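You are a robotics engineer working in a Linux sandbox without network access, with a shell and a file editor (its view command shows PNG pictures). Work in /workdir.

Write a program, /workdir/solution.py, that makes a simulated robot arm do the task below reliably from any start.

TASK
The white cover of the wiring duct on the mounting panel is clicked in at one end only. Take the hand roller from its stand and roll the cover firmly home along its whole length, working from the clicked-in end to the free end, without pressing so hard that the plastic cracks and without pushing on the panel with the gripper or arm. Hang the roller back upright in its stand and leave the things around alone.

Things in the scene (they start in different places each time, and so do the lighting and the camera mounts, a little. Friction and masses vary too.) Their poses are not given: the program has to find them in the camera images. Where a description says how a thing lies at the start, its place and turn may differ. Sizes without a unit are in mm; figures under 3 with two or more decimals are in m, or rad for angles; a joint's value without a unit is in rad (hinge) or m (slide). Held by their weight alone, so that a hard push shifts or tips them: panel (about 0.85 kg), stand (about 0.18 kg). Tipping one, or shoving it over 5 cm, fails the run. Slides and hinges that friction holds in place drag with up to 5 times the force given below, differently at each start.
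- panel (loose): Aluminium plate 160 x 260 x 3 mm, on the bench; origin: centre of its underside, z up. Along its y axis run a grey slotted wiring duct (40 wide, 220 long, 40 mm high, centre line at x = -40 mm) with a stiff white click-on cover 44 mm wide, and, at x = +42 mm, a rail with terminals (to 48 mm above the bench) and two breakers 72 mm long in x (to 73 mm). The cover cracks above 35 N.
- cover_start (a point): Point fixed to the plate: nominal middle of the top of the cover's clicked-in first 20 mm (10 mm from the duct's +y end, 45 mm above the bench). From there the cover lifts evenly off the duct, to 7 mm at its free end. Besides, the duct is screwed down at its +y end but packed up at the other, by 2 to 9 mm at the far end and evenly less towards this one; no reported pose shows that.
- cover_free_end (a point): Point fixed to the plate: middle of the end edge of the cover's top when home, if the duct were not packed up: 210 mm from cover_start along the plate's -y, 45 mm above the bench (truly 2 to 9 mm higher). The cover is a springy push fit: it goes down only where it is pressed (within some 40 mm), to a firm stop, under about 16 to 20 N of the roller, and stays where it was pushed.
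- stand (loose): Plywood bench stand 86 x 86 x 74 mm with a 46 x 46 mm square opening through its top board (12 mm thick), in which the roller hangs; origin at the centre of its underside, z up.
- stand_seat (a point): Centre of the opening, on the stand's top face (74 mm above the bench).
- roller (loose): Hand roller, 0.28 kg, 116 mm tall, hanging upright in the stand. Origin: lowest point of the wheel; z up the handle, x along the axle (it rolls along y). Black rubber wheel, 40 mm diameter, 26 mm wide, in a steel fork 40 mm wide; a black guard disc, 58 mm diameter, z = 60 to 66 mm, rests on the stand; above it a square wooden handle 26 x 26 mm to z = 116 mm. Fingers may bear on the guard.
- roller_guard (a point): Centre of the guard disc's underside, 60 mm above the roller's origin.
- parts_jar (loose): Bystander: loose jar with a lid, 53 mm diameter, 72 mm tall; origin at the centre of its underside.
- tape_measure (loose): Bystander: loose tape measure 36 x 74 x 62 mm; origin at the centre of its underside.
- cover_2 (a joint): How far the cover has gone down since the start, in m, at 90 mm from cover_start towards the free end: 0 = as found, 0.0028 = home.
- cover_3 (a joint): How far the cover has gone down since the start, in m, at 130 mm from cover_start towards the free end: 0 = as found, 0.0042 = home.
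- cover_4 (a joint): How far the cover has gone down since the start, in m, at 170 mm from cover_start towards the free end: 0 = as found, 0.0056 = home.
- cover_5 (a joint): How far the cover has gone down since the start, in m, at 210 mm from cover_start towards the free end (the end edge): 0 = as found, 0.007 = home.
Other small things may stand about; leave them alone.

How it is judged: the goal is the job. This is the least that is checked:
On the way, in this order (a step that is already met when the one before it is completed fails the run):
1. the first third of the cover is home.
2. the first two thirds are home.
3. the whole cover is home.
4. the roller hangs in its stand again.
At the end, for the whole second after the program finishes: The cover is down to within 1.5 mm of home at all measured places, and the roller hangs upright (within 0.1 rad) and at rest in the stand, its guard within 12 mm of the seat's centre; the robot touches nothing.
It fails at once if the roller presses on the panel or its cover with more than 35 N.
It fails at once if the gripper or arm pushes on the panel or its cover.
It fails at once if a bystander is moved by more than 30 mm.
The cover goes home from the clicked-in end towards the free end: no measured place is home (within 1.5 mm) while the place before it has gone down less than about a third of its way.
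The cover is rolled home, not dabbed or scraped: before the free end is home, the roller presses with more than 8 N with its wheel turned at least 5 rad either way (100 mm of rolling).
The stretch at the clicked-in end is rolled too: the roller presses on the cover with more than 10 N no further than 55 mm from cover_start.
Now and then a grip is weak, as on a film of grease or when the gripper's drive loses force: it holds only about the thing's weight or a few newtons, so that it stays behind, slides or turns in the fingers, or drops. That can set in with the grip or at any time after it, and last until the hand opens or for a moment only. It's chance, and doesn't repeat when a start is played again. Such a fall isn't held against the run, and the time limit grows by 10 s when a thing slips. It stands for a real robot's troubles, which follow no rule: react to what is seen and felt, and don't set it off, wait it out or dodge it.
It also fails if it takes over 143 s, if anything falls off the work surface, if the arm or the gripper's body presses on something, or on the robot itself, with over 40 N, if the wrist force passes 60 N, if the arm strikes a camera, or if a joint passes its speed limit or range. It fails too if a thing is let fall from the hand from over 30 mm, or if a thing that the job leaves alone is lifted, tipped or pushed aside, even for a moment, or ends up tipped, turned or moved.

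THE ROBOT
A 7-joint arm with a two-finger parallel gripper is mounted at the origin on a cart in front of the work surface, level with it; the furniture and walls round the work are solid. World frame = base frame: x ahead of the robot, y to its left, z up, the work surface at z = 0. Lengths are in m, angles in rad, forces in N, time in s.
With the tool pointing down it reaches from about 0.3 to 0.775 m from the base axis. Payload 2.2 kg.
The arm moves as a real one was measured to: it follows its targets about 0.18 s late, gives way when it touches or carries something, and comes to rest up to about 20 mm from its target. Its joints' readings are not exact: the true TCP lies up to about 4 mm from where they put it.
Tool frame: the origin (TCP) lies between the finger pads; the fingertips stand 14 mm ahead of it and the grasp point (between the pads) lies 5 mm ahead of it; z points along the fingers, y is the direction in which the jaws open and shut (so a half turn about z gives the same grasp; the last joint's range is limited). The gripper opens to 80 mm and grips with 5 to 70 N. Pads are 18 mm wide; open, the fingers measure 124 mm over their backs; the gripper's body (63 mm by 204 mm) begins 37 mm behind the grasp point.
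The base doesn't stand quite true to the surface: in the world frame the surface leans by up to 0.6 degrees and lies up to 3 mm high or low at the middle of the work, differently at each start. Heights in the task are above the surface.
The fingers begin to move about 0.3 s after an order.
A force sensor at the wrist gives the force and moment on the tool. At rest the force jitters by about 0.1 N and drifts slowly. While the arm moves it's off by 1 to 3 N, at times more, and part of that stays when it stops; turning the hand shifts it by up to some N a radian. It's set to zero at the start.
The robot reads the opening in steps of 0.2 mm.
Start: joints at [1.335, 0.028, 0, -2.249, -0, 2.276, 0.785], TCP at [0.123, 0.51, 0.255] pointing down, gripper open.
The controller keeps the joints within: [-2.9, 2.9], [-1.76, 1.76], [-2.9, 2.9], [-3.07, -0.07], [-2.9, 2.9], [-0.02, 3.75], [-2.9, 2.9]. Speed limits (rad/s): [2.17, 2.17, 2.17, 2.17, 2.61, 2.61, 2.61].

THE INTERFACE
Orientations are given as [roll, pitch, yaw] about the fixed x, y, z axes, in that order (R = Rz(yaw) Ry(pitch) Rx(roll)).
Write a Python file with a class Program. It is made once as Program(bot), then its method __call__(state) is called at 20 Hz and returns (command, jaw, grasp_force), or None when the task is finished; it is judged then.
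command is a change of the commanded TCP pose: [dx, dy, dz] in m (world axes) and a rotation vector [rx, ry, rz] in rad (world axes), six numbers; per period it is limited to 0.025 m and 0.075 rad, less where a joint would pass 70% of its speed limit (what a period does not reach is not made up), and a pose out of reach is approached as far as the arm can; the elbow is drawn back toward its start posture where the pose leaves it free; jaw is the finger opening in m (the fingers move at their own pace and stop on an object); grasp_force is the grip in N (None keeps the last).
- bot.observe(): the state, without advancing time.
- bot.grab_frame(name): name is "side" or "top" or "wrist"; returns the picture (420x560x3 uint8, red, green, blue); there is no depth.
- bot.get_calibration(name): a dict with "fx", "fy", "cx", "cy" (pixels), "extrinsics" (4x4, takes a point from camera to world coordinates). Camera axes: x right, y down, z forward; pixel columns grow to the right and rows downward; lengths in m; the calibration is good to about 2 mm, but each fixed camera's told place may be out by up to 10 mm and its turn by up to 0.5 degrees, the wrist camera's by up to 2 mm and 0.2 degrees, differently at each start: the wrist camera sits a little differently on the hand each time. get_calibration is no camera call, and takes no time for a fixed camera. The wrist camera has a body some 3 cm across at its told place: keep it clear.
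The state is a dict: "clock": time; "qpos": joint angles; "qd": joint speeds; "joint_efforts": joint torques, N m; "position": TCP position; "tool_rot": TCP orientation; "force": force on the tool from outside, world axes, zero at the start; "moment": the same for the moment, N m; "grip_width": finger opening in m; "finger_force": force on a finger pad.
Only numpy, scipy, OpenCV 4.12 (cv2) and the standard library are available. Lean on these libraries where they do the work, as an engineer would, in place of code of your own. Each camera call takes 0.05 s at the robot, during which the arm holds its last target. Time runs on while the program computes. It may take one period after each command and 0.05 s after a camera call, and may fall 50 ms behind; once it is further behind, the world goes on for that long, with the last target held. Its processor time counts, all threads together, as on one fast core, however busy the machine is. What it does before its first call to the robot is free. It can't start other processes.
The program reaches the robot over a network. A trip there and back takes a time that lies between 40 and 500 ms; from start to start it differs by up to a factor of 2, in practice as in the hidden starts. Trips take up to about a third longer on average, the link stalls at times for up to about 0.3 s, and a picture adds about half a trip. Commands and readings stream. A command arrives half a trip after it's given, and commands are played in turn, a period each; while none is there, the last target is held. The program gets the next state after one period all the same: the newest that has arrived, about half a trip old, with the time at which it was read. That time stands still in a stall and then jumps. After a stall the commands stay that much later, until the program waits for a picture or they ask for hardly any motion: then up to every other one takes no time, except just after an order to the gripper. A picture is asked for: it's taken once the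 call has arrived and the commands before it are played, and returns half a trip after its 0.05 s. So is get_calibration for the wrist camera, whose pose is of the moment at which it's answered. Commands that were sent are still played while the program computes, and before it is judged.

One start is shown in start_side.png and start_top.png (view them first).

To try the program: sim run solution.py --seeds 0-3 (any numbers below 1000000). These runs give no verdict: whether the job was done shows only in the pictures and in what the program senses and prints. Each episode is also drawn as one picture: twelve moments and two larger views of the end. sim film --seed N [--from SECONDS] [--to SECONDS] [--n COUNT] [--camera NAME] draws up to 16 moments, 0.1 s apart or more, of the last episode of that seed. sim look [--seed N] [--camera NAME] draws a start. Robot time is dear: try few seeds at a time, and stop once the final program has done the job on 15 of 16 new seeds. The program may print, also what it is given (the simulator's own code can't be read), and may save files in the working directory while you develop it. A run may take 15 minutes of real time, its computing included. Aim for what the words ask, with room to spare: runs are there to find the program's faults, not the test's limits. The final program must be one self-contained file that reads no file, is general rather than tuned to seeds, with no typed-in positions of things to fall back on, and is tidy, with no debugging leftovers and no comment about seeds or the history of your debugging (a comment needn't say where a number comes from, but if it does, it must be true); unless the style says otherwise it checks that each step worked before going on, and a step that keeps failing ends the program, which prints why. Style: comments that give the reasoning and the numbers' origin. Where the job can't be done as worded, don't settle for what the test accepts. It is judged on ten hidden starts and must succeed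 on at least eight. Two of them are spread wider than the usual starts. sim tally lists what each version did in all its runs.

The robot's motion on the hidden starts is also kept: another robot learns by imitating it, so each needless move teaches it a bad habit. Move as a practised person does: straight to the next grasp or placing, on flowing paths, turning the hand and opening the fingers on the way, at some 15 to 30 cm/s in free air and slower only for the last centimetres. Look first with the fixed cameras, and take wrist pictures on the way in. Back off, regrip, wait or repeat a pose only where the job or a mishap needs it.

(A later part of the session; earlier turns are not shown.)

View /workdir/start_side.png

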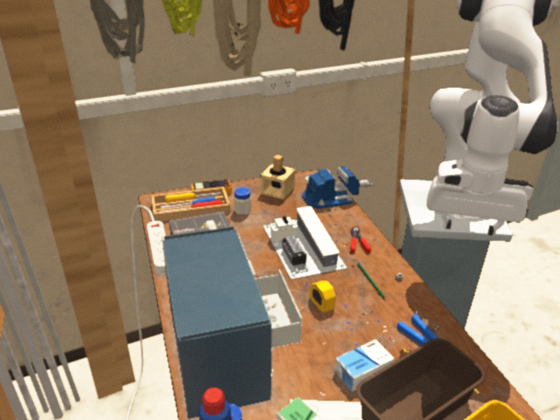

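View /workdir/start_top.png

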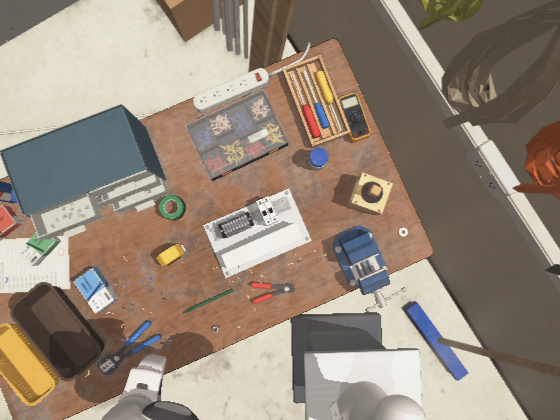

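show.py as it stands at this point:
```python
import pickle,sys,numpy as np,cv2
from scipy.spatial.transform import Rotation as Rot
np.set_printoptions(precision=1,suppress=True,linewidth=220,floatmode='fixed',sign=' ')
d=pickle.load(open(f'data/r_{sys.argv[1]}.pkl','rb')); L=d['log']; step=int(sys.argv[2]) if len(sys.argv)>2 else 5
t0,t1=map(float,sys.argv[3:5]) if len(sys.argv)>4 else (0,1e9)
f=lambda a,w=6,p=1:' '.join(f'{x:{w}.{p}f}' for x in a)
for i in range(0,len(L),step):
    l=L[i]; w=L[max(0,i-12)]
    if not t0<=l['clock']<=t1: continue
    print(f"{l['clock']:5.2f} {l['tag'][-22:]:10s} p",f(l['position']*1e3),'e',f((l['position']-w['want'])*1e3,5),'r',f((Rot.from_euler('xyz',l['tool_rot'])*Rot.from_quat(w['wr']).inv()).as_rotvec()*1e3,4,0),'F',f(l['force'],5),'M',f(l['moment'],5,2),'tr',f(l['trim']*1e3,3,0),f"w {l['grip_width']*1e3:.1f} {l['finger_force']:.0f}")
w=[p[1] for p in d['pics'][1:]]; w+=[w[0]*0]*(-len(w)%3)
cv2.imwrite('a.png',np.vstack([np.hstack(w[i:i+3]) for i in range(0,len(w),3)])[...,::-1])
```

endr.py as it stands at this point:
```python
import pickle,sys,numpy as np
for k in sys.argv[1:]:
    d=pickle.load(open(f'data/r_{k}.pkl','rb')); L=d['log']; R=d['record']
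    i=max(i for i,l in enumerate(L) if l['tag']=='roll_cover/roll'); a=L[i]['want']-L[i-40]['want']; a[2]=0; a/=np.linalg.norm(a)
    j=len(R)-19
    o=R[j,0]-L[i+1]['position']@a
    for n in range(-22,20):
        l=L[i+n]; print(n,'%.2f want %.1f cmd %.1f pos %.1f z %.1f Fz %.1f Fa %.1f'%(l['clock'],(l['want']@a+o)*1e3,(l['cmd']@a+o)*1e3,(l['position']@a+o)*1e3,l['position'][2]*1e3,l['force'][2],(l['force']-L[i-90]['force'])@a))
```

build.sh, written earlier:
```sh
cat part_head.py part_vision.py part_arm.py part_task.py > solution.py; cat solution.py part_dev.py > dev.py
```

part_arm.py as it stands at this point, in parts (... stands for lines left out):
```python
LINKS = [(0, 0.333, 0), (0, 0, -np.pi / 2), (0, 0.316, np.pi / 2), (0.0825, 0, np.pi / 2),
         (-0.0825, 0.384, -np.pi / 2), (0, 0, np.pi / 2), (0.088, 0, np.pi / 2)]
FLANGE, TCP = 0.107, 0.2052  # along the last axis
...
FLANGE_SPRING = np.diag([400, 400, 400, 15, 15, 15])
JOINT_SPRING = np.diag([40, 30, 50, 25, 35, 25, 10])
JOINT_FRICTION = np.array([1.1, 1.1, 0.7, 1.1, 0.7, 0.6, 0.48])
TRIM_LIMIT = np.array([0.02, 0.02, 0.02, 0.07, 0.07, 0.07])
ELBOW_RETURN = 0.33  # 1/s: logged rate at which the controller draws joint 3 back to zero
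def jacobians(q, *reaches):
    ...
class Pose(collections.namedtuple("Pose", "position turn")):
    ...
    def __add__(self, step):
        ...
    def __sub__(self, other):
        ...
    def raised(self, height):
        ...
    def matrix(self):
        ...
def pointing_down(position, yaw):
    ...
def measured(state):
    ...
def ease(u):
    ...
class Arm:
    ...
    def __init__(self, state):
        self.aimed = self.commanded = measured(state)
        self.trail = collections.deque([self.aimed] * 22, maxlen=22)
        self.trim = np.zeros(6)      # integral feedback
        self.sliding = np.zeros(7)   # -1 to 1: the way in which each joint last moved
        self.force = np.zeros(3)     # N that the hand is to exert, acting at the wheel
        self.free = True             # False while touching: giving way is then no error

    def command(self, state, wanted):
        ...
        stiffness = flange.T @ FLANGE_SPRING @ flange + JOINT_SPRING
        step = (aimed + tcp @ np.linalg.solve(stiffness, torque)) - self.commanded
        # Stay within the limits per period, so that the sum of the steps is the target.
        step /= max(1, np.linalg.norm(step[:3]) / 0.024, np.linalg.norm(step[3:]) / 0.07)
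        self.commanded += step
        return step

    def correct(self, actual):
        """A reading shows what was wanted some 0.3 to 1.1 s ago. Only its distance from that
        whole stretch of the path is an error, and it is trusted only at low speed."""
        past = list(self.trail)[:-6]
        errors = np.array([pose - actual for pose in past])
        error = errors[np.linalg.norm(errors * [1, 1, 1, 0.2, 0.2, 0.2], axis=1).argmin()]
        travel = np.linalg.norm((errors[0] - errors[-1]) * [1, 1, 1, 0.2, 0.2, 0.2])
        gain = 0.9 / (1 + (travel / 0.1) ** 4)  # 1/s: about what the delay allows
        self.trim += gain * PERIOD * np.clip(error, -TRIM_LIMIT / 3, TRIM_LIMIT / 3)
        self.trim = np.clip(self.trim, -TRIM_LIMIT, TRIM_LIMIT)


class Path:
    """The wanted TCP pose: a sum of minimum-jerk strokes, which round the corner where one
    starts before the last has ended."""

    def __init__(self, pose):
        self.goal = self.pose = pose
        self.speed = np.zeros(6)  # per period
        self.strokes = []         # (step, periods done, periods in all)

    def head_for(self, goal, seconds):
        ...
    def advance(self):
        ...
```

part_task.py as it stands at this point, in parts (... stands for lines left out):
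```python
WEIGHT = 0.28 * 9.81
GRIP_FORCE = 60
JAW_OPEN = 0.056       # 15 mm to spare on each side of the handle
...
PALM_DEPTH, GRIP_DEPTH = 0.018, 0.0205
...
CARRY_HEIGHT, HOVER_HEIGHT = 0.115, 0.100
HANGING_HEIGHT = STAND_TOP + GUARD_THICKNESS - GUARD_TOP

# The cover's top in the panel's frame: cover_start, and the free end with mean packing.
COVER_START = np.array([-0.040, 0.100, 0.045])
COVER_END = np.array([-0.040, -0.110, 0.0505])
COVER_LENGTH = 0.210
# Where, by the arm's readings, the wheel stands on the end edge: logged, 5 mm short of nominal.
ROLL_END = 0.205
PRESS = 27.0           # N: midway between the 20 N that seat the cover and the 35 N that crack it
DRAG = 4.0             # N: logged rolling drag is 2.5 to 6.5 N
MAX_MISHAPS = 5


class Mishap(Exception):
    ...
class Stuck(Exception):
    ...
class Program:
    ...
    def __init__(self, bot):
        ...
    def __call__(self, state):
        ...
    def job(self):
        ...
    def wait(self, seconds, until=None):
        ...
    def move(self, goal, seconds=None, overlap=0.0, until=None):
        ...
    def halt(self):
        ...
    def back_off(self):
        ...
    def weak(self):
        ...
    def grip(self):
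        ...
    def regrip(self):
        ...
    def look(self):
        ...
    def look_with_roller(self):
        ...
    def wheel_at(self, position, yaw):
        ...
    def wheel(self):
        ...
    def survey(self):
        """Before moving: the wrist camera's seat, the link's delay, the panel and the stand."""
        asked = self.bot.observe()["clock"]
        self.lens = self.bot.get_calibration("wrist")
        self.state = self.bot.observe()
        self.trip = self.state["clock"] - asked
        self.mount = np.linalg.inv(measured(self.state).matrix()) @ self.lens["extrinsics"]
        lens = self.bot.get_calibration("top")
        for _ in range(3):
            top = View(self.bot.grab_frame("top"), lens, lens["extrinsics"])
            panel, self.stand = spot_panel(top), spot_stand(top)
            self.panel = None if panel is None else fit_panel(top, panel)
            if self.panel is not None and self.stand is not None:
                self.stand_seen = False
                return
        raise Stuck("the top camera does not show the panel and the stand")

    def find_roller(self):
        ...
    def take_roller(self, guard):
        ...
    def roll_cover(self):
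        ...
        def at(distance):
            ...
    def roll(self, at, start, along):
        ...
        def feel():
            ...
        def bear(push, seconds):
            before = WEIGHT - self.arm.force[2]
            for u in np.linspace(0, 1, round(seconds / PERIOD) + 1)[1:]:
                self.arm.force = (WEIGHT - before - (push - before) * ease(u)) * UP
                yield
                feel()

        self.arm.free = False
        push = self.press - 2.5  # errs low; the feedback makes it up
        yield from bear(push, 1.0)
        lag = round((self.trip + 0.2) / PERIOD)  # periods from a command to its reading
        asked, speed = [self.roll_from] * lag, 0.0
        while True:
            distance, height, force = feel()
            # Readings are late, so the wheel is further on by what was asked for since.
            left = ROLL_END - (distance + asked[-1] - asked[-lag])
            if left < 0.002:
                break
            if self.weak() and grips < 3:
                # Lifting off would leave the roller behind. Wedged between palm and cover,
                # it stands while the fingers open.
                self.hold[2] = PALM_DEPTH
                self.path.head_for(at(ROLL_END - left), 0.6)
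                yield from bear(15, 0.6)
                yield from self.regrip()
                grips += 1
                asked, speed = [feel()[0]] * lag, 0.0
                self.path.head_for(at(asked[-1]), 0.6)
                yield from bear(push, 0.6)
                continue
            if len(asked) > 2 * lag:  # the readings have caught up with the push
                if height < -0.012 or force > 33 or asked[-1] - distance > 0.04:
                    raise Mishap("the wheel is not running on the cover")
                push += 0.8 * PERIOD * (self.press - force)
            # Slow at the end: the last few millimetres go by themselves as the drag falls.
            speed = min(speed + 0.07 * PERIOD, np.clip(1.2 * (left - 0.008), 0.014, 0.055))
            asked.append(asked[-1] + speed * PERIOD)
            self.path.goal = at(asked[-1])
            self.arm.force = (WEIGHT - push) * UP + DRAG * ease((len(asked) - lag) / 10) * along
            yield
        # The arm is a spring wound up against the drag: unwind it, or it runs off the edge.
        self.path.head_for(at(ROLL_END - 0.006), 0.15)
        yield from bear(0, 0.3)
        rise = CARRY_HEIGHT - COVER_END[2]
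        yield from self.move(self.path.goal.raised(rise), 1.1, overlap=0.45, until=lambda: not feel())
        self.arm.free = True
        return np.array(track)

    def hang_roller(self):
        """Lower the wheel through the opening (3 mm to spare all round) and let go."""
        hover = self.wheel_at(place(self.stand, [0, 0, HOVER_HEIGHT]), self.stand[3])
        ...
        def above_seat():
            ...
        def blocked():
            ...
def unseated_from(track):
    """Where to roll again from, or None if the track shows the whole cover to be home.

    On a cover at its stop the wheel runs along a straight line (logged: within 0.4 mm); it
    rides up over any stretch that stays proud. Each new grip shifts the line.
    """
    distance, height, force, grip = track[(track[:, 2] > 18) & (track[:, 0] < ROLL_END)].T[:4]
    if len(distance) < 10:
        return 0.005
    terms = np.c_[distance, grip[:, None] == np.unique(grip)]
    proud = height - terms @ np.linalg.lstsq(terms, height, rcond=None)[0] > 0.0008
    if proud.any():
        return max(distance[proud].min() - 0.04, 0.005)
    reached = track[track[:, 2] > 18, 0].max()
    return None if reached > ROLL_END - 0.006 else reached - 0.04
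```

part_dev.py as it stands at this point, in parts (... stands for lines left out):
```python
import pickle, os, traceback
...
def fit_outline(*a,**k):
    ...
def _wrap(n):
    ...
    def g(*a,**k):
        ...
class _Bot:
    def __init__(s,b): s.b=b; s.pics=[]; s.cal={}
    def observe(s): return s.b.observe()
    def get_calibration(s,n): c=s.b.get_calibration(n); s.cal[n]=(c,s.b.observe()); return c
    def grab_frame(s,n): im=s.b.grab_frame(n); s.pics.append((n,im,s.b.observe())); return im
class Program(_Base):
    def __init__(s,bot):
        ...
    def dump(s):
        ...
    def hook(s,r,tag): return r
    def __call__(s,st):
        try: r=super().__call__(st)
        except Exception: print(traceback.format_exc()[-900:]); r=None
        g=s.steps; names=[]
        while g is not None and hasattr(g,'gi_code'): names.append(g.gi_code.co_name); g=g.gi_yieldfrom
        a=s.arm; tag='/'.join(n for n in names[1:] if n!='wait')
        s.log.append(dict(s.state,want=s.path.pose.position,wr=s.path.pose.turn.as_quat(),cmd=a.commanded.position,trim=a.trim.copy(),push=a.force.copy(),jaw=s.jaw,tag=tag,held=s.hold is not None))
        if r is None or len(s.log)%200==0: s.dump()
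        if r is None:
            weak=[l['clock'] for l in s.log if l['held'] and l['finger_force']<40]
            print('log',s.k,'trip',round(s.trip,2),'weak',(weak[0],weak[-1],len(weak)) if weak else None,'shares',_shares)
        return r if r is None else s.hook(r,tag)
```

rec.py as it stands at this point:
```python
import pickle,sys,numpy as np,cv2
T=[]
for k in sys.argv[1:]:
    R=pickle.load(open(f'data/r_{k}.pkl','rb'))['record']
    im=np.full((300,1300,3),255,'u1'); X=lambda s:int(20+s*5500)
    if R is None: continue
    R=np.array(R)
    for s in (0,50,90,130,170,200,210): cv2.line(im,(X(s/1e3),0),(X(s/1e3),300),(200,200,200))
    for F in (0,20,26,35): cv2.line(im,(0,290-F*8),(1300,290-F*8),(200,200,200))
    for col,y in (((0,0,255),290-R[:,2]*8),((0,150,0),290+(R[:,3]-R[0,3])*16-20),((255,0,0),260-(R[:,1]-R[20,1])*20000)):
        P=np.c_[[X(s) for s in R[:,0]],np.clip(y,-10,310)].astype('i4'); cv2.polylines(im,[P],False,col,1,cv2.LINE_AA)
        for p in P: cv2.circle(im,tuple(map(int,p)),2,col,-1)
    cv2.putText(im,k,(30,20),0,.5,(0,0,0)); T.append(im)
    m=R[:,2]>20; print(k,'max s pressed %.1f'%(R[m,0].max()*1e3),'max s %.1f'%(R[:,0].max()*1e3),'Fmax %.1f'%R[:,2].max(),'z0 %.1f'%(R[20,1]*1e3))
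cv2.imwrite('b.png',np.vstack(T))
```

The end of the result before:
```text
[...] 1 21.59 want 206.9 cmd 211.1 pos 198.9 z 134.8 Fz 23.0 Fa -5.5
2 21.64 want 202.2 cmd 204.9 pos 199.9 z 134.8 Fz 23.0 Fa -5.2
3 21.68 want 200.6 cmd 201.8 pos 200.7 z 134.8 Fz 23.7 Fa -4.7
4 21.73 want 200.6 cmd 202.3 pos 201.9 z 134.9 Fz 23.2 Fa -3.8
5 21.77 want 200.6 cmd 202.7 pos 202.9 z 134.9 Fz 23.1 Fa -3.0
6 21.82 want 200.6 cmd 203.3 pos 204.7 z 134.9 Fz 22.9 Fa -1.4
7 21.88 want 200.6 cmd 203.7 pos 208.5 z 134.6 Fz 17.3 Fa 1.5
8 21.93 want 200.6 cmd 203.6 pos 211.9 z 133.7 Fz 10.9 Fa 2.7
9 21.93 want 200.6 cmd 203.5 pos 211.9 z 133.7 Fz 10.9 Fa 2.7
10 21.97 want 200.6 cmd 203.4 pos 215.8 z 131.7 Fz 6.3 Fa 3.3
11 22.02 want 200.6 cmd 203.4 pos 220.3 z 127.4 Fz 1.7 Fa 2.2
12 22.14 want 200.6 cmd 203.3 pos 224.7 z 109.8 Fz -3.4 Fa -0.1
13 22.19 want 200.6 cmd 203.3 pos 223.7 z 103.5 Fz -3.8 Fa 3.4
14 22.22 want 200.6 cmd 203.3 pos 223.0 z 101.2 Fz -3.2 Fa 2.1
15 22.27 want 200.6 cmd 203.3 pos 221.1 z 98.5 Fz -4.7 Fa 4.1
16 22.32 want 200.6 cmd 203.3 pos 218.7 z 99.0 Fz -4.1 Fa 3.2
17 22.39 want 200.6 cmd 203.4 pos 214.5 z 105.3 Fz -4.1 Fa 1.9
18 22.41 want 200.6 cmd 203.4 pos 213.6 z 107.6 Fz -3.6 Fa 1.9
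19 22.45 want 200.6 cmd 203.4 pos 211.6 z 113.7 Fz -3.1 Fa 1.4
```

```bash
cd /workdir; cat > fit2.py <<'E'
import pickle,sys,numpy as np
from scipy.optimize import least_squares
np.set_printoptions(precision=3,suppress=True,linewidth=200)
for k in ['82934350','92329260','95612551','92416886']:
    d=pickle.load(open(f'data/r_{k}.pkl','rb')); L=d['log']
    I=[i for i,l in enumerate(L) if l['tag'] in('roll_cover/roll','roll_cover') and l['push'][2]<-15 and np.hypot(*l['push'][:2])>3.9]
    a=L[I[-1]]['want']-L[I[0]]['want']; a[2]=0; a/=np.linalg.norm(a)
    I=np.array(I[-45:]); J=np.r_[I,I[-1]+np.arange(1,7)]
    t=np.array([L[i]['clock'] for i in J]); x=np.array([L[i]['position']@a for i in J]); F=np.array([L[i]['force']@a for i in J])
    f0=[l['force']@a for l in L if l['push'][2]<-10][0]; F-=f0
    tc=np.arange(len(L))*.05; tc+=np.median(t-tc[J]); c=np.array([l['cmd']@a for l in L]); c[I[-1]+1:]=np.array([l['want']@a for l in L])[I[-1]+1:]+c[I[-1]]-L[I[-1]]['want']@a
    def sim(p):
        m,D,kk,f,lag,v=p; T=np.arange(t[0],t[-1],.005); C=np.interp(T-lag,tc,c); FF=np.interp(T,t,F); X=[]; xx=x[0]
        for ci,fi in zip(C,FF):
            X.append(xx); v+=.005*(kk*(ci-xx)-f+fi-D*v)/m; xx+=.005*v
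        return np.r_[(np.interp(t,T,X)-x)*1e3,(kk-410)/30]
    o=least_squares(sim,[5,60,410,3,.5,.05],x_scale=[1,10,50,1,.1,.01],bounds=([1,0,100,-20,0,-1],[20,300,900,20,1.2,1])); print(k,o.x,o.fun.std())
    e=x[np.argmax([L[i]['position'][2] for i in J])]
    print(np.interp(e+np.arange(-36,5,3)*1e-3,np.maximum.accumulate(x),-F).round(1))
E
python3 fit2.py
```

```text
82934350 [  2.885  44.726 432.551   1.78    0.642   0.013] 0.2859288853979761
[2.8 2.9 3.3 3.8 4.8 5.8 6.1 5.6 5.3 5.  4.8 4.2 2.  0.4]
92329260 [  3.719  51.17  473.016   0.57    0.64    0.017] 0.6821656108386743
[ 3.2  3.7  4.1  5.9  6.6  7.3  6.9  6.3  5.8  5.7  5.   3.8  0.9 -1.3]
95612551 [  4.27   41.321 443.04    2.404   0.582   0.02 ] 0.806423282747895
[ 4.2  4.5  4.9  5.3  5.5  6.   6.2  5.7  5.3  5.   4.7  3.5  1.1 -1.4]
92416886 [  3.193  46.769 418.751   4.222   0.556   0.043] 0.7121465481503846
[2.  1.6 2.6 3.3 4.5 5.7 5.4 6.  5.6 4.8 4.9 4.4 2.8 0.1]
```

```bash
cd /workdir; cat > mc.py <<'E'
import numpy as np, itertools
rng=np.random.default_rng(0); n=400
S=np.array([-45,-36,-30,-27,-24,-21,-18,-12,-6,-3,0])*1e-3; G=np.array([0,.2,.8,1.6,2.8,3.6,3.6,3,2.4,1.6,0])
m=rng.uniform(2.8,4.5,n);D=rng.uniform(40,55,n);k=rng.uniform(400,480,n);fr=rng.uniform(2.3,3.6,n);sc=rng.uniform(.8,1.25,n);rr=rng.uniform(.08,.11,n)
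lag=rng.integers(9,16,n); est=np.clip(lag+2+np.round(rng.normal(0,1.8,n)).astype(int),8,20); edge=rng.normal(0,.0013,n); ar=np.arange(n)
def run(g,vmin,L1,A,T1,L0):
    x=np.full(n,-.075);v=np.full(n,.05);c=x+.006; X=[x-.0025*i for i in range(25,0,-1)]; C=[c-.0025*i for i in range(25,0,-1)]
    ph=np.full(n,-1); best=np.full(n,-1.); z=np.zeros(n); c0=c.copy(); tend=np.zeros(n)
    for t in range(160):
        Xa,Ca=np.array(X[-25:]),np.array(C[-25:])
        left=-(Xa[25-lag,ar]+c-Ca[25-est,ar]); ph=np.where(ph>=0,ph+1,np.where(left<L1,0,-1)); tend+=ph<T1
        c=c+np.where(ph<0,np.clip(g*(left-L0),vmin,.055)*.05,np.where(ph<T1,A/max(T1,1),0))
        u=np.clip((ph-T1+1)/3,0,1); N0=27*(1-u)
        ff=np.where(ph>=T1,-0.5,4+2.8); cc=np.where(ph>=T1,-.004,c)
        for _ in range(10):
            s=x-edge; dz=np.where(s>0,.02-np.sqrt(np.maximum(4e-4-s*s,0)),0); N=np.maximum(N0-550*dz,0)
            ramp=np.where(s<0,np.interp(s,S,G)*sc*np.minimum(N/18,1),-N*np.clip(s,0,.015)/.02)
            f=k*(cc-x)+ff-ramp-D*v; fc=fr+rr*N; vn=v+.005*f/m; v=np.sign(vn)*np.maximum(abs(vn)-.005*fc/m,0); x=x+.005*v
            best=np.where(N0>20,np.maximum(best,s),best); z=np.where(N0>0,np.maximum(z,s),z)
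        X.append(x);C.append(c)
    return best*1e3,z*1e3,tend.mean()*.05
out=[]
for g,vmin,L1,(A,T1) in itertools.product([1.2,2],[.006,.012,.02],[.006,.009,.012,.015],[(0,0),(.004,2),(.008,2),(.006,4),(.009,4),(.012,4),(.012,2),(.016,2)]):
    b,z,t=run(g,vmin,L1,A,T1,L1+.002); out.append(((b<-8).mean()*2+(z>5).mean(),g,vmin,L1,A,T1,np.percentile(b,[2,50,98]).round(1),np.percentile(z,[50,98]).round(1),round(t,1)))
for o in sorted(out,key=lambda o:o[0])[:22]: print(o)
E
time python3 mc.py
```

```text
(np.float64(0.01), 1.2, 0.006, 0.009, 0.016, 2, array([-7. , -4. , -0.2]), array([0. , 2.2]), np.float64(4.0))
(np.float64(0.0125), 1.2, 0.006, 0.009, 0.009, 4, array([-6. , -2.9,  1.9]), array([0. , 3.7]), np.float64(4.1))
(np.float64(0.0125), 2, 0.006, 0.009, 0.016, 2, array([-7.1, -4. ,  0. ]), array([0. , 2.7]), np.float64(3.2))
(np.float64(0.02), 2, 0.006, 0.009, 0.009, 4, array([-6.1, -2.9,  2.7]), array([0. , 4.9]), np.float64(3.3))
(np.float64(0.03), 1.2, 0.006, 0.009, 0.006, 4, array([-7.5, -4.5, -0.1]), array([0. , 0.6]), np.float64(4.1))
(np.float64(0.03), 2, 0.006, 0.009, 0.006, 4, array([-7.6, -4.5,  0.5]), array([0. , 1.5]), np.float64(3.3))
(np.float64(0.035), 1.2, 0.006, 0.006, 0.004, 2, array([-7. , -3.8,  5.1]), array([0. , 8.1]), np.float64(3.8))
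(np.float64(0.04), 1.2, 0.006, 0.009, 0.012, 2, array([-8. , -5. , -1.2]), array([0. , 0.2]), np.float64(4.0))
(np.float64(0.045), 1.2, 0.006, 0.012, 0.012, 4, array([-8. , -4.4, -0.7]), array([0. , 0.7]), np.float64(4.3))
(np.float64(0.045), 2, 0.006, 0.009, 0.012, 2, array([-8.1, -5. , -0.9]), array([0. , 0.6]), np.float64(3.2))
(np.float64(0.045), 2, 0.006, 0.012, 0.012, 4, array([-8.1, -4.5, -0.4]), array([0. , 0.9]), np.float64(3.5))
(np.float64(0.0475), 1.2, 0.006, 0.006, 0.008, 2, array([-6.1, -2.8,  6.2]), array([ 0. , 10.9]), np.float64(3.8))
(np.float64(0.0475), 1.2, 0.006, 0.009, 0.012, 4, array([-4.4, -1.2,  3.9]), array([0. , 7.4]), np.float64(4.1))
(np.float64(0.0525), 2, 0.006, 0.006, 0.004, 2, array([-7.1, -3.7, 15.7]), array([ 0. , 22.2]), np.float64(3.0))
(np.float64(0.0625), 2, 0.006, 0.006, 0.008, 2, array([-6.2, -2.7, 16.7]), array([ 0. , 23.7]), np.float64(3.0))
(np.float64(0.0625), 2, 0.006, 0.009, 0.012, 4, array([-4.4, -1.3,  4.9]), array([0. , 9.6]), np.float64(3.3))
(np.float64(0.0675), 2, 0.012, 0.006, 0.004, 2, array([-6.3, -2.6, 11.4]), array([ 0. , 18.2]), np.float64(2.7))
(np.float64(0.07), 2, 0.012, 0.009, 0.016, 2, array([-7.6, -3. ,  2.1]), array([0., 6.]), np.float64(2.7))
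(np.float64(0.07250000000000001), 1.2, 0.012, 0.009, 0.012, 2, array([-8.7, -4. ,  1. ]), array([0. , 3.2]), np.float64(3.2))
(np.float64(0.07250000000000001), 1.2, 0.012, 0.009, 0.016, 2, array([-7.9, -3.1,  2.1]), array([0. , 5.5]), np.float64(3.2))
(np.float64(0.0775), 1.2, 0.012, 0.006, 0.004, 2, array([-6.5, -2.5, 10. ]), array([ 0. , 16.1]), np.float64(3.2))
(np.float64(0.07750000000000001), 1.2, 0.012, 0.009, 0.006, 4, array([-7.7, -3.1,  4.3]), array([0. , 7.2]), np.float64(3.3))

real	0m14.:00s
user	0m15.224s
sys	0m0.048s
```

```bash
cd /workdir; python3 - <<'E'
s=open('part_arm.py').read()
a=s.index('    def correct'); b=s.index('class Path')
s=s[:a]+'''    def correct(self, actual):
        """A reading shows what was wanted some 0.4 to 1.2 s ago, so only its distance from that
        whole stretch of the path is an error. At speed, where the arm cuts corners, that error
        means little, but the nearest point of the stretch then tells the delay."""
        errors = np.array([pose - actual for pose in list(self.trail)[:-8]])
        weights = [1, 1, 1, 0.2, 0.2, 0.2]  # a turn counts by what it does 0.2 m away
        nearest = np.linalg.norm(errors * weights, axis=1).argmin()
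        if nearest > 0 and np.linalg.norm((errors[nearest] - errors[nearest - 1])[:3]) > 0.08 * PERIOD:
            self.lags.append(len(self.trail) - 1 - nearest)
        travel = np.linalg.norm((errors[0] - errors[-1]) * weights)
        gain = 0.85 / (1 + (travel / 0.1) ** 4)  # 1/s: about what the delay allows
        self.trim += gain * PERIOD * np.clip(errors[nearest], -TRIM_LIMIT / 3, TRIM_LIMIT / 3)
        self.trim = np.clip(self.trim, -TRIM_LIMIT, TRIM_LIMIT)


'''+s[b:]
s=s.replace("[self.aimed] * 22, maxlen=22)","[self.aimed] * 24, maxlen=24)\n        self.lags = collections.deque([15], maxlen=15)  # periods from a wish to its reading")
open('part_arm.py','w').write(s)
s=open('part_task.py').read()
s=s.replace("lag = round((self.trip + 0.2) / PERIOD)  # periods from a command to its reading","lag = int(np.median(self.arm.lags))")
s=s.replace('''        asked = self.bot.observe()["clock"]
''','').replace('''        self.trip = self.state["clock"] - asked
''','').replace("the wrist camera's seat, the link's delay, the panel","the wrist camera's seat on the hand, the panel")
s=s.replace("if left < 0.002:","if left < 0.010:").replace("asked[-1] - distance > 0.04","asked[-lag] - distance > 0.035")
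s=s.replace("""            # Slow at the end: the last few millimetres go by themselves as the drag falls.
""","").replace("np.clip(1.2 * (left - 0.008), 0.014, 0.055)","np.clip(1.8 * (left - 0.012), 0.008, 0.055)")
s=s.replace("""        # The arm is a spring wound up against the drag: unwind it, or it runs off the edge.
        self.path.head_for(at(ROLL_END - 0.006), 0.15)
        yield from bear(0, 0.3)
""","""        # Over the last millimetres the drag falls away, and the arm, a spring wound up against
        # it, would carry the wheel off the edge long before a reading could stop it. So the
        # end is approached slowly, which makes the delay matter little, and is then taken
        # blind: a short stroke, after which push and spring are let off at once.
        for step in (0.0026, 0.0052, 0.0078, 0.0104):
            self.path.goal = at(asked[-1] + step)
            yield
            feel()
        self.path.goal = at(ROLL_END - 0.004)
        yield from bear(0, 0.1)
""")
s=s.replace("overlap=0.45, until=lambda: not feel())","overlap=0.3, until=lambda: not feel())")
s=s.replace("ROLL_END = 0.205","ROLL_END = 0.2045").replace("reached > ROLL_END - 0.006","reached > ROLL_END - 0.007")
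open('part_task.py','w').write(s)
E
sed -i "s/trip=s.trip/trip=0/; s/'trip',round(s.trip,2)/'lag',np.median(s.arm.lags)/" part_dev.py
sed -i 's/290+(R\[:,3\]-R\[0,3\])\*16-20/290+(R[:,4]-R[0,4])*16-20/; s/260-(R\[:,1\]-R\[20,1\])\*20000/180-(R[:,1]-R[40,1])*20000/' rec.py
sh build.sh; sim run dev.py --seeds 4-7 | grep -v drawn;  python3 rec.py 91717980 89048489 83014201 82934350
```

View /workdir/b.png

```text
seed 4: ran (32.99 s, 0.86 s of it while the program computed)
  peaks (forces smoothed over 0.04 s; joint_speed as a share of its limit): {'wrist_N': 25.75, 'joint_speed': 0.5}
  printed:
    Done: the cover is home and the roller hangs in its stand.
    log 91717980 lag 15.0 weak None shares [1.0, 0.93, 0.72, 0.94, 1.0, 0.89, 1.0, 0.93, 0.78]
seed 5: ran (34.46 s, 0.79 s of it while the program computed)
  peaks (forces smoothed over 0.04 s; joint_speed as a share of its limit): {'wrist_N': 25.06, 'joint_speed': 0.27}
  printed:
    Done: the cover is home and the roller hangs in its stand.
    log 89048489 lag 16.0 weak None shares [1.0, 0.9, 0.85, 0.96, 1.0, 0.93, 0.9, 0.86, 0.85]
seed 6: ran (60.36 s, 0.98 s of it while the program computed)
  peaks (forces smoothed over 0.04 s; joint_speed as a share of its limit): {'wrist_N': 30.91, 'joint_speed': 0.27}
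  printed:
    At 22.8 s: the cover is not home beyond 156 mm.
    At 29.4 s: the wheel is not running on the cover.
    At 36.3 s: the wheel is not running on the cover.
    At 43.1 s: the wheel is not running on the cover.
    At 50.6 s: the wheel is not running on the cover.
    At 57.6 s: the wheel is not running on the cover.
    Giving up: too many mishaps, the last: the wheel is not running on the cover
    log 83014201 lag 19.0 weak None shares [1.0, 0.97, 0.73, 0.83, 0.99, 0.75, 0.99, 0.81, 0.99, 0.8, 0.99, 0.83, 0.99, 0.79, 0.99]
seed 7: ran (32.5 s, 0.81 s of it while the program computed)
  peaks (forces smoothed over 0.04 s; joint_speed as a share of its limit): {'wrist_N': 26.14, 'joint_speed': 0.27}
  printed:
    Done: the cover is home and the roller hangs in its stand.
    log 82934350 lag 14.0 weak None shares [1.0, 0.88, 0.75, 0.89, 1.0, 0.91, 0.98, 0.9, 0.72]
4 run
91717980 max s pressed 198.5 max s 200.7 Fmax 29.2 z0 -0.2
89048489 max s pressed 200.5 max s 203.5 Fmax 27.8 z0 1.0
83014201 max s pressed 196.5 max s 199.2 Fmax 30.0 z0 1.7
82934350 max s pressed 200.4 max s 204.3 Fmax 27.9 z0 -0.5
```

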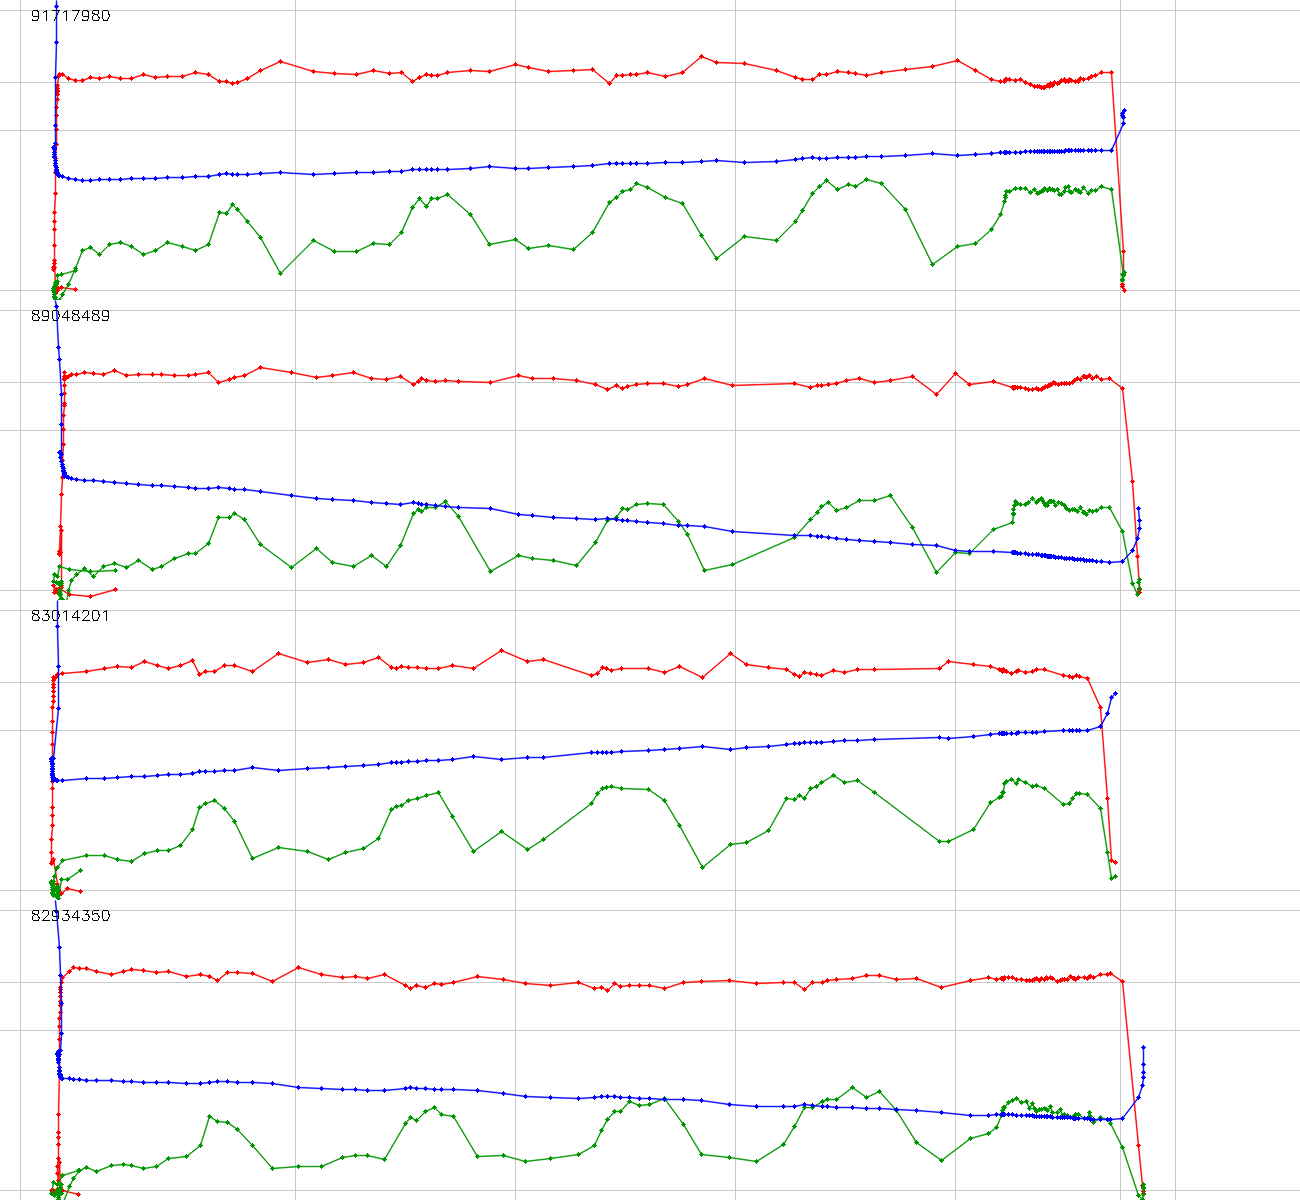

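```bash
cd /workdir; python3 show.py 83014201 2 21.5 30.5;  python3 endr.py 83014201 | head -0; python3 -c "
import pickle
d=pickle.load(open('data/r_83014201.pkl','rb'));print(*d['notes'][:9],sep='\n')
for l in d['log'][::3]:
  if 26<l['clock']<29.5: print(round(l['clock'],2),l['want'].round(4),l['cmd'].round(4),l['push'].round(1))
"
```

```text
21.56 roll_cover/roll p  473.4  172.7  141.1 e  -7.9   7.4   2.7 r   -9    9    3 F  -4.4  -1.0  26.1 M  0.58  1.64  0.16 tr   2  -3   3  -1   6   0 w 25.9 59
21.66 roll_cover/roll p  475.9  165.7  141.5 e  -6.4   2.9   3.0 r   -9    8    2 F  -5.4   1.2  25.4 M  1.15  1.94  0.17 tr   2  -3   3  -1   6   0 w 25.9 59
21.78 roll_cover/roll p  476.4  163.6  141.6 e  -7.0   3.5   3.0 r   -9    8    4 F  -4.9   1.8  24.9 M  1.18  1.79  0.17 tr   2  -3   3  -1   6   0 w 25.9 59
21.87 roll_cover/roll p  476.5  163.3  141.6 e  -8.0   6.0   2.9 r   -9    8    6 F  -5.1   2.0  25.0 M  1.21  1.80  0.16 tr   2  -3   3  -1   6   0 w 25.9 59
21.95 roll_cover/roll/bear p  476.7  162.6  141.6 e  -8.8   7.9   2.9 r   -9    8    7 F  -5.1   2.7  24.8 M  1.25  1.86  0.16 tr   2  -3   3  -1   6   0 w 25.9 59
22.05 roll_cover/roll/move p  477.3  161.0  141.7 e  -9.1   8.5   2.9 r   -9    8    8 F  -5.4   2.4  24.7 M  1.29  1.87  0.15 tr   2  -3   3  -1   6   0 w 25.9 59
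22.12 roll_cover/roll/move p  477.8  159.5  141.8 e  -8.8   7.7   2.9 r   -9    8    8 F  -5.8   2.4  24.7 M  1.28  1.88  0.15 tr   2  -3   3  -1   6   0 w 25.9 59
22.19 roll_cover/roll/move p  478.5  157.5  141.8 e  -8.5   6.5   3.0 r   -9    8    9 F  -5.4   2.3  25.0 M  1.22  1.81  0.17 tr   2  -3   3  -1   6   0 w 25.9 59
22.38 roll_cover/roll/move p  480.1  153.0  142.0 e  -8.8   6.8   3.0 r   -9    7    9 F  -4.6   1.3  24.3 M  1.12  1.65  0.16 tr   2  -3   3  -1   6   0 w 25.9 59
22.49 roll_cover/roll/move p  480.6  151.3  142.1 e -10.2  10.0   3.0 r   -9    7    9 F  -4.6   1.7  24.0 M  1.11  1.61  0.17 tr   2  -3   3  -1   6   0 w 25.9 59
22.57 roll_cover/roll/move p  481.0  150.1  142.1 e  -8.5   5.5   3.1 r   -9    7    9 F  -4.8   2.0  24.2 M  1.15  1.60  0.16 tr   2  -3   3  -1   6   0 w 25.9 59
22.68 roll_cover/roll/move p  482.3  146.5  142.4 e  -7.2   2.0   3.0 r   -8    7   10 F  -3.6   1.4  20.3 M  0.95  1.37  0.16 tr   2  -3   3  -1   6   0 w 25.9 59
22.78 roll_cover/roll/move p  483.6  144.9  143.9 e  -5.9   0.4   2.0 r   -7    4    7 F   0.7  -2.1   1.2 M -0.07  0.31  0.09 tr   2  -3   3  -1   6   0 w 25.9 59
22.88 back_off/halt p  484.2  143.6  144.2 e  -5.3  -1.0  -3.2 r   -7    3    4 F   0.3  -2.1   1.5 M -0.09  0.36  0.10 tr   2  -3   3  -1   6   0 w 25.9 59
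22.98 back_off/halt p  484.7  142.9  144.4 e  -4.8  -1.7 -11.2 r   -7    3    2 F   0.9  -2.5  -0.6 M -0.13  0.21  0.09 tr   3  -2   3  -0   6  -0 w 25.9 59
23.07 roll_cover/move p  485.7  142.9  145.1 e  -3.8  -1.7 -20.7 r   -7    1    2 F   1.5  -2.8  -2.4 M -0.09 -0.00  0.09 tr   3  -2   3   0   6  -0 w 25.9 59
23.18 roll_cover/move p  488.0  143.5  148.0 e  -1.5  -1.0 -28.8 r   -6    0    1 F   1.5  -3.0  -3.1 M -0.09 -0.03  0.09 tr   3  -2   3   1   5  -0 w 25.9 59
23.28 roll_cover/move p  490.3  144.3  154.0 e   0.8  -0.3 -32.9 r   -7    2    1 F   2.2  -2.4  -3.3 M -0.06 -0.05  0.09 tr   3  -2   3   1   5  -0 w 25.9 59
23.38 roll_cover/move p  492.1  144.9  163.4 e   2.5   0.3 -31.8 r   -7    3    1 F   1.6  -2.1  -2.6 M -0.06 -0.05  0.08 tr   3  -2   3   2   5  -1 w 25.9 59
23.49 roll_cover/move p  493.0  145.3  175.9 e   3.5   0.7 -24.7 r   -6    3    1 F   1.4  -2.5  -2.0 M -0.07 -0.05  0.07 tr   3  -2   3   2   5  -1 w 25.9 59
23.56 roll_cover/move p  493.2  145.4  183.6 e   3.7   0.8 -19.2 r   -5    2    1 F   2.4  -2.3  -1.9 M -0.04 -0.06  0.09 tr   2  -2   3   3   5  -1 w 25.9 59
23.68 roll_cover/move p  493.1  145.3  195.1 e   3.6   0.7  -7.7 r   -4    1    1 F   1.7  -3.0  -1.5 M -0.07 -0.04  0.10 tr   2  -2   3   3   5  -1 w 25.9 59
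23.76 roll_cover/move p  493.0  145.1  200.8 e   3.7  -1.8  -2.1 r   -3   -1   -1 F   1.9  -2.8  -2.1 M -0.07 -0.04  0.10 tr   2  -2   3   3   5  -1 w 25.9 59
23.82 roll_cover/move p  492.9  144.9  203.4 e   4.3  -8.7   0.3 r   -2   -2   -4 F   1.6  -2.0  -1.8 M -0.05 -0.04  0.09 tr   2  -2   3   4   5  -1 w 25.9 59
23.97 roll_cover/move p  493.1  144.9  204.2 e   5.4 -20.0   0.8 r   -2   -3  -10 F   2.3  -2.6  -2.8 M -0.06 -0.09  0.09 tr   1  -2   3   4   5  -1 w 25.9 59
24.05 /look_with_roller/look p  492.8  145.7  204.0 e   6.5 -33.5   0.2 r   -2   -2  -15 F   2.6  -3.2  -2.6 M -0.14 -0.09  0.10 tr   1  -2   3   4   5  -1 w 25.9 59
24.18 /look_with_roller/look p  491.4  152.1  203.5 e   6.6 -42.0  -0.7 r   -1   -2  -18 F   1.9  -3.6  -2.2 M -0.18 -0.04  0.10 tr   1  -2   3   4   5  -1 w 25.9 59
25.27 roll_cover/move p  482.3  222.2  204.7 e  -1.4  15.0   0.1 r    6   -2   10 F   1.7  -2.5  -2.0 M -0.10 -0.03  0.08 tr   1  -2   3   4   5  -1 w 25.9 59
25.38 roll_cover/move p  482.3  222.2  204.7 e  -0.5   6.0  -0.1 r    6   -2    5 F   1.8  -2.5  -2.1 M -0.10 -0.04  0.09 tr   1  -2   3   3   6  -1 w 25.9 59
25.51 roll_cover/move p  482.3  222.2  204.7 e  -0.1   1.6  -0.2 r    6   -2    3 F   1.8  -2.5  -2.0 M -0.10 -0.03  0.08 tr   1  -3   3   3   6  -2 w 25.9 59
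25.64 roll_cover/move p  482.3  222.2  204.7 e  -0.1   0.9  -0.3 r    6   -2    3 F   1.7  -2.4  -2.1 M -0.10 -0.04  0.08 tr   1  -3   3   2   6  -2 w 25.9 59
25.74 roll_cover/move p  482.3  222.2  204.7 e  -0.1   0.9  -0.3 r    6   -2    3 F   1.7  -2.4  -2.0 M -0.10 -0.04  0.08 tr   1  -3   3   2   6  -2 w 25.9 59
25.84 roll_cover/move p  482.3  222.2  204.7 e  -0.1   0.9  -0.3 r    6   -2    3 F   1.8  -2.4  -2.0 M -0.11 -0.04  0.08 tr   1  -3   3   1   6  -3 w 25.9 59
25.88 roll_cover/move p  482.3  222.2  204.7 e  -0.1   0.9  -0.2 r    6   -2    3 F   1.7  -2.5  -2.0 M -0.10 -0.04  0.10 tr   1  -3   3   1   7  -3 w 25.9 59
26.01 roll_cover/move p  482.3  222.2  204.7 e   0.1   1.3   0.1 r    6   -2    3 F   1.8  -2.3  -2.1 M -0.11 -0.05  0.08 tr   1  -3   3   0   7  -3 w 25.9 59
26.12 roll_cover/move p  482.3  222.2  204.7 e   0.4   2.7   1.4 r    6   -2    5 F   1.8  -2.4  -1.9 M -0.09 -0.05  0.07 tr   1  -3   3  -0   7  -3 w 25.9 59
26.22 roll_cover/move p  482.1  221.6  204.3 e   0.9   4.6   3.2 r    5   -1    6 F   2.0  -2.0  -1.9 M -0.06 -0.03  0.09 tr   1  -3   3  -1   7  -3 w 25.9 59
26.32 roll_cover/move p  481.9  219.2  203.1 e   1.7   5.9   5.3 r    4    1    5 F   1.6  -1.9  -2.6 M -0.07 -0.03  0.09 tr   1  -3   3  -1   7  -4 w 25.9 59
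26.44 roll_cover/move p  481.9  214.8  200.5 e   2.8   6.0   6.8 r    3    1    2 F   2.0  -2.2  -2.6 M -0.09 -0.06  0.08 tr   1  -3   3  -1   7  -3 w 25.9 59
26.53 roll_cover/move p  481.4  211.2  197.9 e   3.6   7.4   8.9 r    2    1    3 F   1.9  -2.3  -2.0 M -0.07 -0.04  0.09 tr   1  -3   3  -2   7  -3 w 25.9 59
26.65 roll_cover/move p  480.3  206.1  193.6 e   3.7   7.2  10.3 r    2    1    4 F   2.2  -1.9  -2.5 M -0.06 -0.05  0.09 tr   0  -3   2  -2   7  -3 w 25.9 59
26.73 roll_cover/move p  479.2  202.3  190.4 e   3.8   8.0  13.2 r    1    0    5 F   2.3  -2.3  -2.2 M -0.09 -0.05  0.10 tr   0  -3   2  -2   7  -2 w 25.9 59
26.84 roll_cover/move p  477.6  196.3  184.5 e   3.1   5.6  13.7 r    1   -0    3 F   1.1  -2.5  -1.3 M -0.09 -0.02  0.08 tr   0  -3   2  -2   7  -2 w 25.9 59
26.94 roll_cover/move p  476.4  191.6  178.4 e   2.6   3.5  13.8 r    0   -0    1 F   2.0  -2.9  -2.7 M -0.10 -0.03  0.10 tr   0  -2   2  -2   7  -2 w 25.9 59
27.01 roll_cover/roll/bear p  475.7  188.9  174.0 e   2.2   2.1  15.1 r    0   -0   -1 F   2.2  -2.3  -2.5 M -0.10 -0.04  0.09 tr   0  -2   2  -2   7  -1 w 25.9 59
27.15 roll_cover/roll/bear p  474.4  184.9  164.8 e   1.0  -1.5  11.0 r   -0   -0   -4 F   2.5  -2.1  -2.3 M -0.10 -0.04  0.09 tr   0  -2   2  -2   7  -1 w 25.9 59
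27.24 roll_cover/roll/bear p  473.7  183.6  159.4 e   0.4  -2.7  10.0 r   -1   -0   -5 F   1.7  -2.8  -1.8 M -0.10 -0.03  0.10 tr   0  -2   2  -2   7  -1 w 25.9 59
27.35 roll_cover/roll/bear p  473.2  183.3  153.9 e  -0.2  -3.0   8.5 r   -1    0   -5 F   1.7  -3.5  -2.0 M -0.10 -0.02  0.10 tr   0  -2   2  -2   7  -1 w 25.9 59
27.44 roll_cover/roll/bear p  473.0  183.3  150.0 e  -0.4  -3.0   7.7 r   -1    0   -5 F   1.9  -2.6  -2.4 M -0.09 -0.04  0.10 tr   0  -2   2  -2   7  -1 w 25.9 59
27.54 roll_cover/roll/bear p  472.9  183.2  146.2 e  -0.4  -3.1   6.0 r   -1    0   -5 F   1.8  -2.0  -2.6 M -0.06 -0.03  0.09 tr   0  -2   2  -2   7  -1 w 25.9 59
27.60 roll_cover/roll/bear p  472.9  183.2  144.1 e  -0.5  -3.1   5.1 r   -1    1   -5 F   2.2  -2.2  -2.3 M -0.07 -0.04  0.09 tr   0  -2   2  -2   7  -1 w 25.9 59
27.75 roll_cover/roll/bear p  473.0  183.8  141.7 e  -0.3  -2.6   3.0 r   -1   -1   -4 F  -0.4  -2.6   2.5 M -0.07  0.45  0.09 tr   0  -2   2  -2   7  -1 w 25.9 59
27.84 roll_cover/roll/bear p  472.8  184.3  141.6 e  -0.6  -2.0   3.0 r   -1   -1   -3 F  -0.1  -2.5   1.4 M -0.09  0.38  0.08 tr   0  -2   2  -2   7  -1 w 25.9 59
27.93 roll_cover/roll/bear p  472.6  184.4  141.5 e  -0.8  -1.9   2.9 r   -1   -0   -2 F   0.2  -2.6   2.3 M -0.03  0.33  0.09 tr   0  -2   2  -2   7  -1 w 25.9 59
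28.02 roll_cover/roll p  472.4  184.4  141.4 e  -1.0  -1.9   2.7 r   -1   -0   -2 F   0.4  -2.3   4.8 M  0.03  0.30  0.08 tr   0  -2   2  -2   7  -1 w 25.9 59
28.12 roll_cover/roll p  472.1  184.4  141.2 e  -1.2  -1.9   2.5 r   -1    0   -2 F   0.3  -2.0   8.5 M  0.09  0.26  0.07 tr   0  -2   2  -2   7  -1 w 25.9 59
28.23 roll_cover/roll p  471.9  184.5  141.0 e  -1.4  -1.8   2.3 r   -2    1   -2 F   0.4  -2.0  13.5 M  0.14  0.31  0.09 tr   0  -2   2  -2   7  -1 w 25.9 59
28.29 roll_cover/roll p  471.8  184.6  140.8 e  -1.5  -1.8   2.2 r   -2    1   -1 F   0.2  -1.9  16.9 M  0.15  0.34  0.07 tr   0  -2   2  -2   7  -1 w 25.9 59
28.38 roll_cover/roll p  471.8  184.6  140.7 e  -1.6  -1.7   2.0 r   -2    1   -1 F   0.1  -1.9  20.7 M  0.16  0.40  0.07 tr   0  -2   2  -2   7  -1 w 25.9 59
28.52 roll_cover/roll p  471.7  184.7  140.5 e  -1.7  -1.6   1.8 r   -2    2   -1 F  -0.2  -1.9  24.6 M  0.18  0.44  0.07 tr   0  -2   2  -2   7  -1 w 25.9 59
28.63 roll_cover/roll p  471.6  184.7  140.5 e  -1.8  -1.4   1.8 r   -2    2   -1 F  -0.2  -1.9  25.6 M  0.20  0.46  0.07 tr   0  -2   2  -2   7  -1 w 25.9 59
28.73 roll_cover/roll p  471.6  184.7  140.5 e  -2.1  -0.6   1.8 r   -2    2   -1 F  -0.3  -2.0  25.6 M  0.20  0.48  0.07 tr   0  -2   2  -2   7  -1 w 25.9 59
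28.82 roll_cover/roll p  471.6  184.7  140.5 e  -2.7   0.9   1.7 r   -2    2   -1 F  -0.2  -1.9  25.7 M  0.21  0.45  0.07 tr   0  -2   2  -2   7  -1 w 25.9 59
28.94 roll_cover/roll p  471.8  184.3  140.5 e  -3.4   2.6   1.7 r   -2    2   -2 F  -1.6  -0.0  26.3 M  0.62  0.77  0.09 tr   0  -2   2  -2   7  -1 w 25.9 59
29.04 roll_cover/roll p  472.3  182.9  140.5 e  -3.9   3.9   1.6 r   -2    2   -3 F  -2.8   0.4  29.6 M  0.84  1.06  0.09 tr   0  -2   2  -2   7  -1 w 25.9 59
29.14 roll_cover/roll p  473.4  180.3  140.6 e  -4.2   4.7   1.7 r   -2    1   -3 F  -2.1  -0.7  29.8 M  0.47  0.92  0.10 tr   0  -2   2  -2   7  -1 w 25.9 59
29.23 roll_cover/roll p  475.3  175.3  140.7 e  -3.7   3.4   1.6 r   -3    1   -4 F  -2.4  -1.4  30.1 M  0.42  1.09  0.14 tr   0  -2   2  -2   7  -1 w 25.9 59
29.32 roll_cover/roll p  477.1  170.7  140.9 e  -3.2   2.0   1.7 r   -4    0   -5 F  -3.1  -0.6  30.1 M  0.41  1.25  0.13 tr   0  -2   2  -2   7  -1 w 25.9 59
29.40 roll_cover/roll p  478.3  167.4  141.1 e  -3.0   1.3   1.8 r   -4   -0   -4 F  -3.4  -1.2  30.3 M  0.34  1.30  0.14 tr   0  -2   2  -2   7  -1 w 25.9 59
29.50 back_off/halt p  479.4  164.3  141.2 e  -2.7   0.3   1.9 r   -4   -0   -4 F  -3.4  -1.5  30.7 M  0.29  1.35  0.16 tr   0  -2   2  -2   7  -1 w 25.9 59
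29.64 back_off/halt p  480.6  160.9  141.4 e  -2.1  -1.5   2.0 r   -4   -1   -4 F  -3.1  -1.3  29.8 M  0.26  1.39  0.18 tr   0  -2   2  -2   7  -1 w 25.9 59
29.70 back_off/move p  481.1  159.6  141.4 e  -2.2  -1.5   2.0 r   -4   -1   -4 F  -3.5  -1.8  29.8 M  0.24  1.38  0.18 tr   0  -2   2  -2   7  -1 w 25.9 59
29.82 back_off/move p  481.8  157.4  141.5 e  -1.8  -3.0   2.1 r   -5   -1   -4 F  -3.3  -1.9  29.5 M  0.21  1.32  0.15 tr   0  -2   2  -2   7  -1 w 25.9 59
29.94 back_off/move p  482.2  156.0  141.6 e  -1.6  -3.7   2.2 r   -5   -1   -3 F  -3.4  -1.5  29.1 M  0.20  1.30  0.14 tr   0  -2   2  -2   7  -1 w 25.9 59
30.01 back_off/move p  482.4  155.5  141.6 e  -1.8  -3.4   2.2 r   -5   -1   -3 F  -3.1  -1.5  28.9 M  0.20  1.28  0.15 tr   0  -2   2  -2   7  -1 w 25.9 59
30.11 back_off/move p  482.5  154.9  141.7 e  -1.8  -3.4   2.2 r   -5   -1   -3 F  -3.2  -1.4  28.4 M  0.20  1.25  0.15 tr   0  -2   2  -2   7  -1 w 25.9 59
30.24 back_off/move p  483.0  154.9  142.8 e  -1.5  -3.2   3.3 r   -4   -3   -2 F  -0.0  -2.5   1.6 M -0.16  0.43  0.09 tr   0  -2   2  -2   7  -1 w 25.9 59
30.27 back_off/move p  483.0  154.9  142.8 e  -1.5  -3.2   3.2 r   -4   -3   -2 F  -0.2  -2.9   1.9 M -0.18  0.44  0.09 tr   0  -2   2  -2   7  -1 w 25.9 59
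30.38 roll_cover/move p  483.0  154.9  142.8 e  -1.5  -3.2   1.2 r   -4   -3   -1 F   0.1  -2.9   1.5 M -0.15  0.39  0.09 tr   0  -2   2  -2   8  -1 w 25.9 59
panel [0.4869 0.2549 0.0114 0.3745] 1.0
stand [ 0.5793 -0.0745  0.0036  0.3019] 0.97
hanging_guard [ 0.578  -0.0769  0.0836] 0.73
hold [0.0021 0.0019 0.0203 0.001 ] 0.83
panel [0.4938 0.2514 0.0024 0.3379] 0.99
hold [ 0.0021  0.0019  0.0205 -0.0022] 0.75
panel [0.4935 0.252  0.003  0.3428] 0.99
hold [ 0.0021  0.002   0.0203 -0.0021] 0.81
panel [0.4933 0.2521 0.0029 0.3429] 0.99
26.12 [0.4754 0.1943 0.1772] [0.4797 0.1874 0.1803] [0.  0.  2.7]
26.27 [0.4741 0.1893 0.1677] [0.4784 0.1822 0.1708] [0.  0.  2.7]
26.44 [0.4735 0.1868 0.1589] [0.4776 0.1797 0.162 ] [0.  0.  2.7]
26.6 [0.4734 0.1863 0.1515] [0.4768 0.1803 0.1544] [0.  0.  2.7]
26.73 [0.4734 0.1863 0.1454] [0.4758 0.1821 0.1481] [0.  0.  2.7]
26.89 [0.4734 0.1863 0.1411] [0.4751 0.1837 0.1436] [0.  0.  2.7]
27.01 [0.4734 0.1863 0.139 ] [0.4749 0.1841 0.1414] [0.  0.  2.7]
27.19 [0.4734 0.1863 0.1387] [0.4739 0.1837 0.1384] [0.  0.  1.2]
27.35 [0.4734 0.1863 0.1387] [0.4712 0.1826 0.1303] [-0.  -0.  -3.4]
27.49 [0.4734 0.1863 0.1387] [0.4671 0.1809 0.1183] [ -0.   -0.  -10.3]
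27.6 [0.4734 0.1863 0.1387] [0.4631 0.1792 0.1063] [ -0.   -0.  -17.1]
27.8 [0.4734 0.1863 0.1387] [0.4603 0.1781 0.0983] [ -0.   -0.  -21.7]
27.93 [0.4734 0.1863 0.1387] [0.4595 0.1777 0.0957] [ -0.   -0.  -23.2]
28.07 [0.4736 0.1858 0.1387] [0.4604 0.175  0.0958] [  0.1  -0.2 -23.2]
28.23 [0.4743 0.1839 0.1387] [0.463  0.168  0.0963] [  0.7  -1.9 -23.2]
28.33 [0.4757 0.1804 0.1388] [0.4654 0.1609 0.097 ] [  1.4  -3.5 -23.2]
28.52 [0.4776 0.1756 0.139 ] [0.4669 0.1554 0.098 ] [  1.5  -3.7 -23.1]
28.68 [0.4797 0.1702 0.1391] [0.4684 0.1499 0.0991] [  1.5  -3.7 -23.1]
28.82 [0.4813 0.1661 0.1392] [0.4695 0.1458 0.0999] [  1.5  -3.7 -23.1]
28.99 [0.4825 0.1631 0.1393] [0.4704 0.1429 0.1007] [  1.5  -3.7 -23.1]
29.14 [0.4833 0.1611 0.1394] [0.4712 0.1413 0.1018] [  1.5  -3.7 -22.6]
29.27 [0.4837 0.16   0.1394] [0.4717 0.1409 0.1028] [  1.5  -3.7 -22.2]
29.4 [0.4841 0.1589 0.1394] [0.4726 0.1404 0.1038] [  1.5  -3.7 -21.7]
Exception ignored on flushing sys.stdout:
BrokenPipeError: [Errno 32] Broken pipe
```

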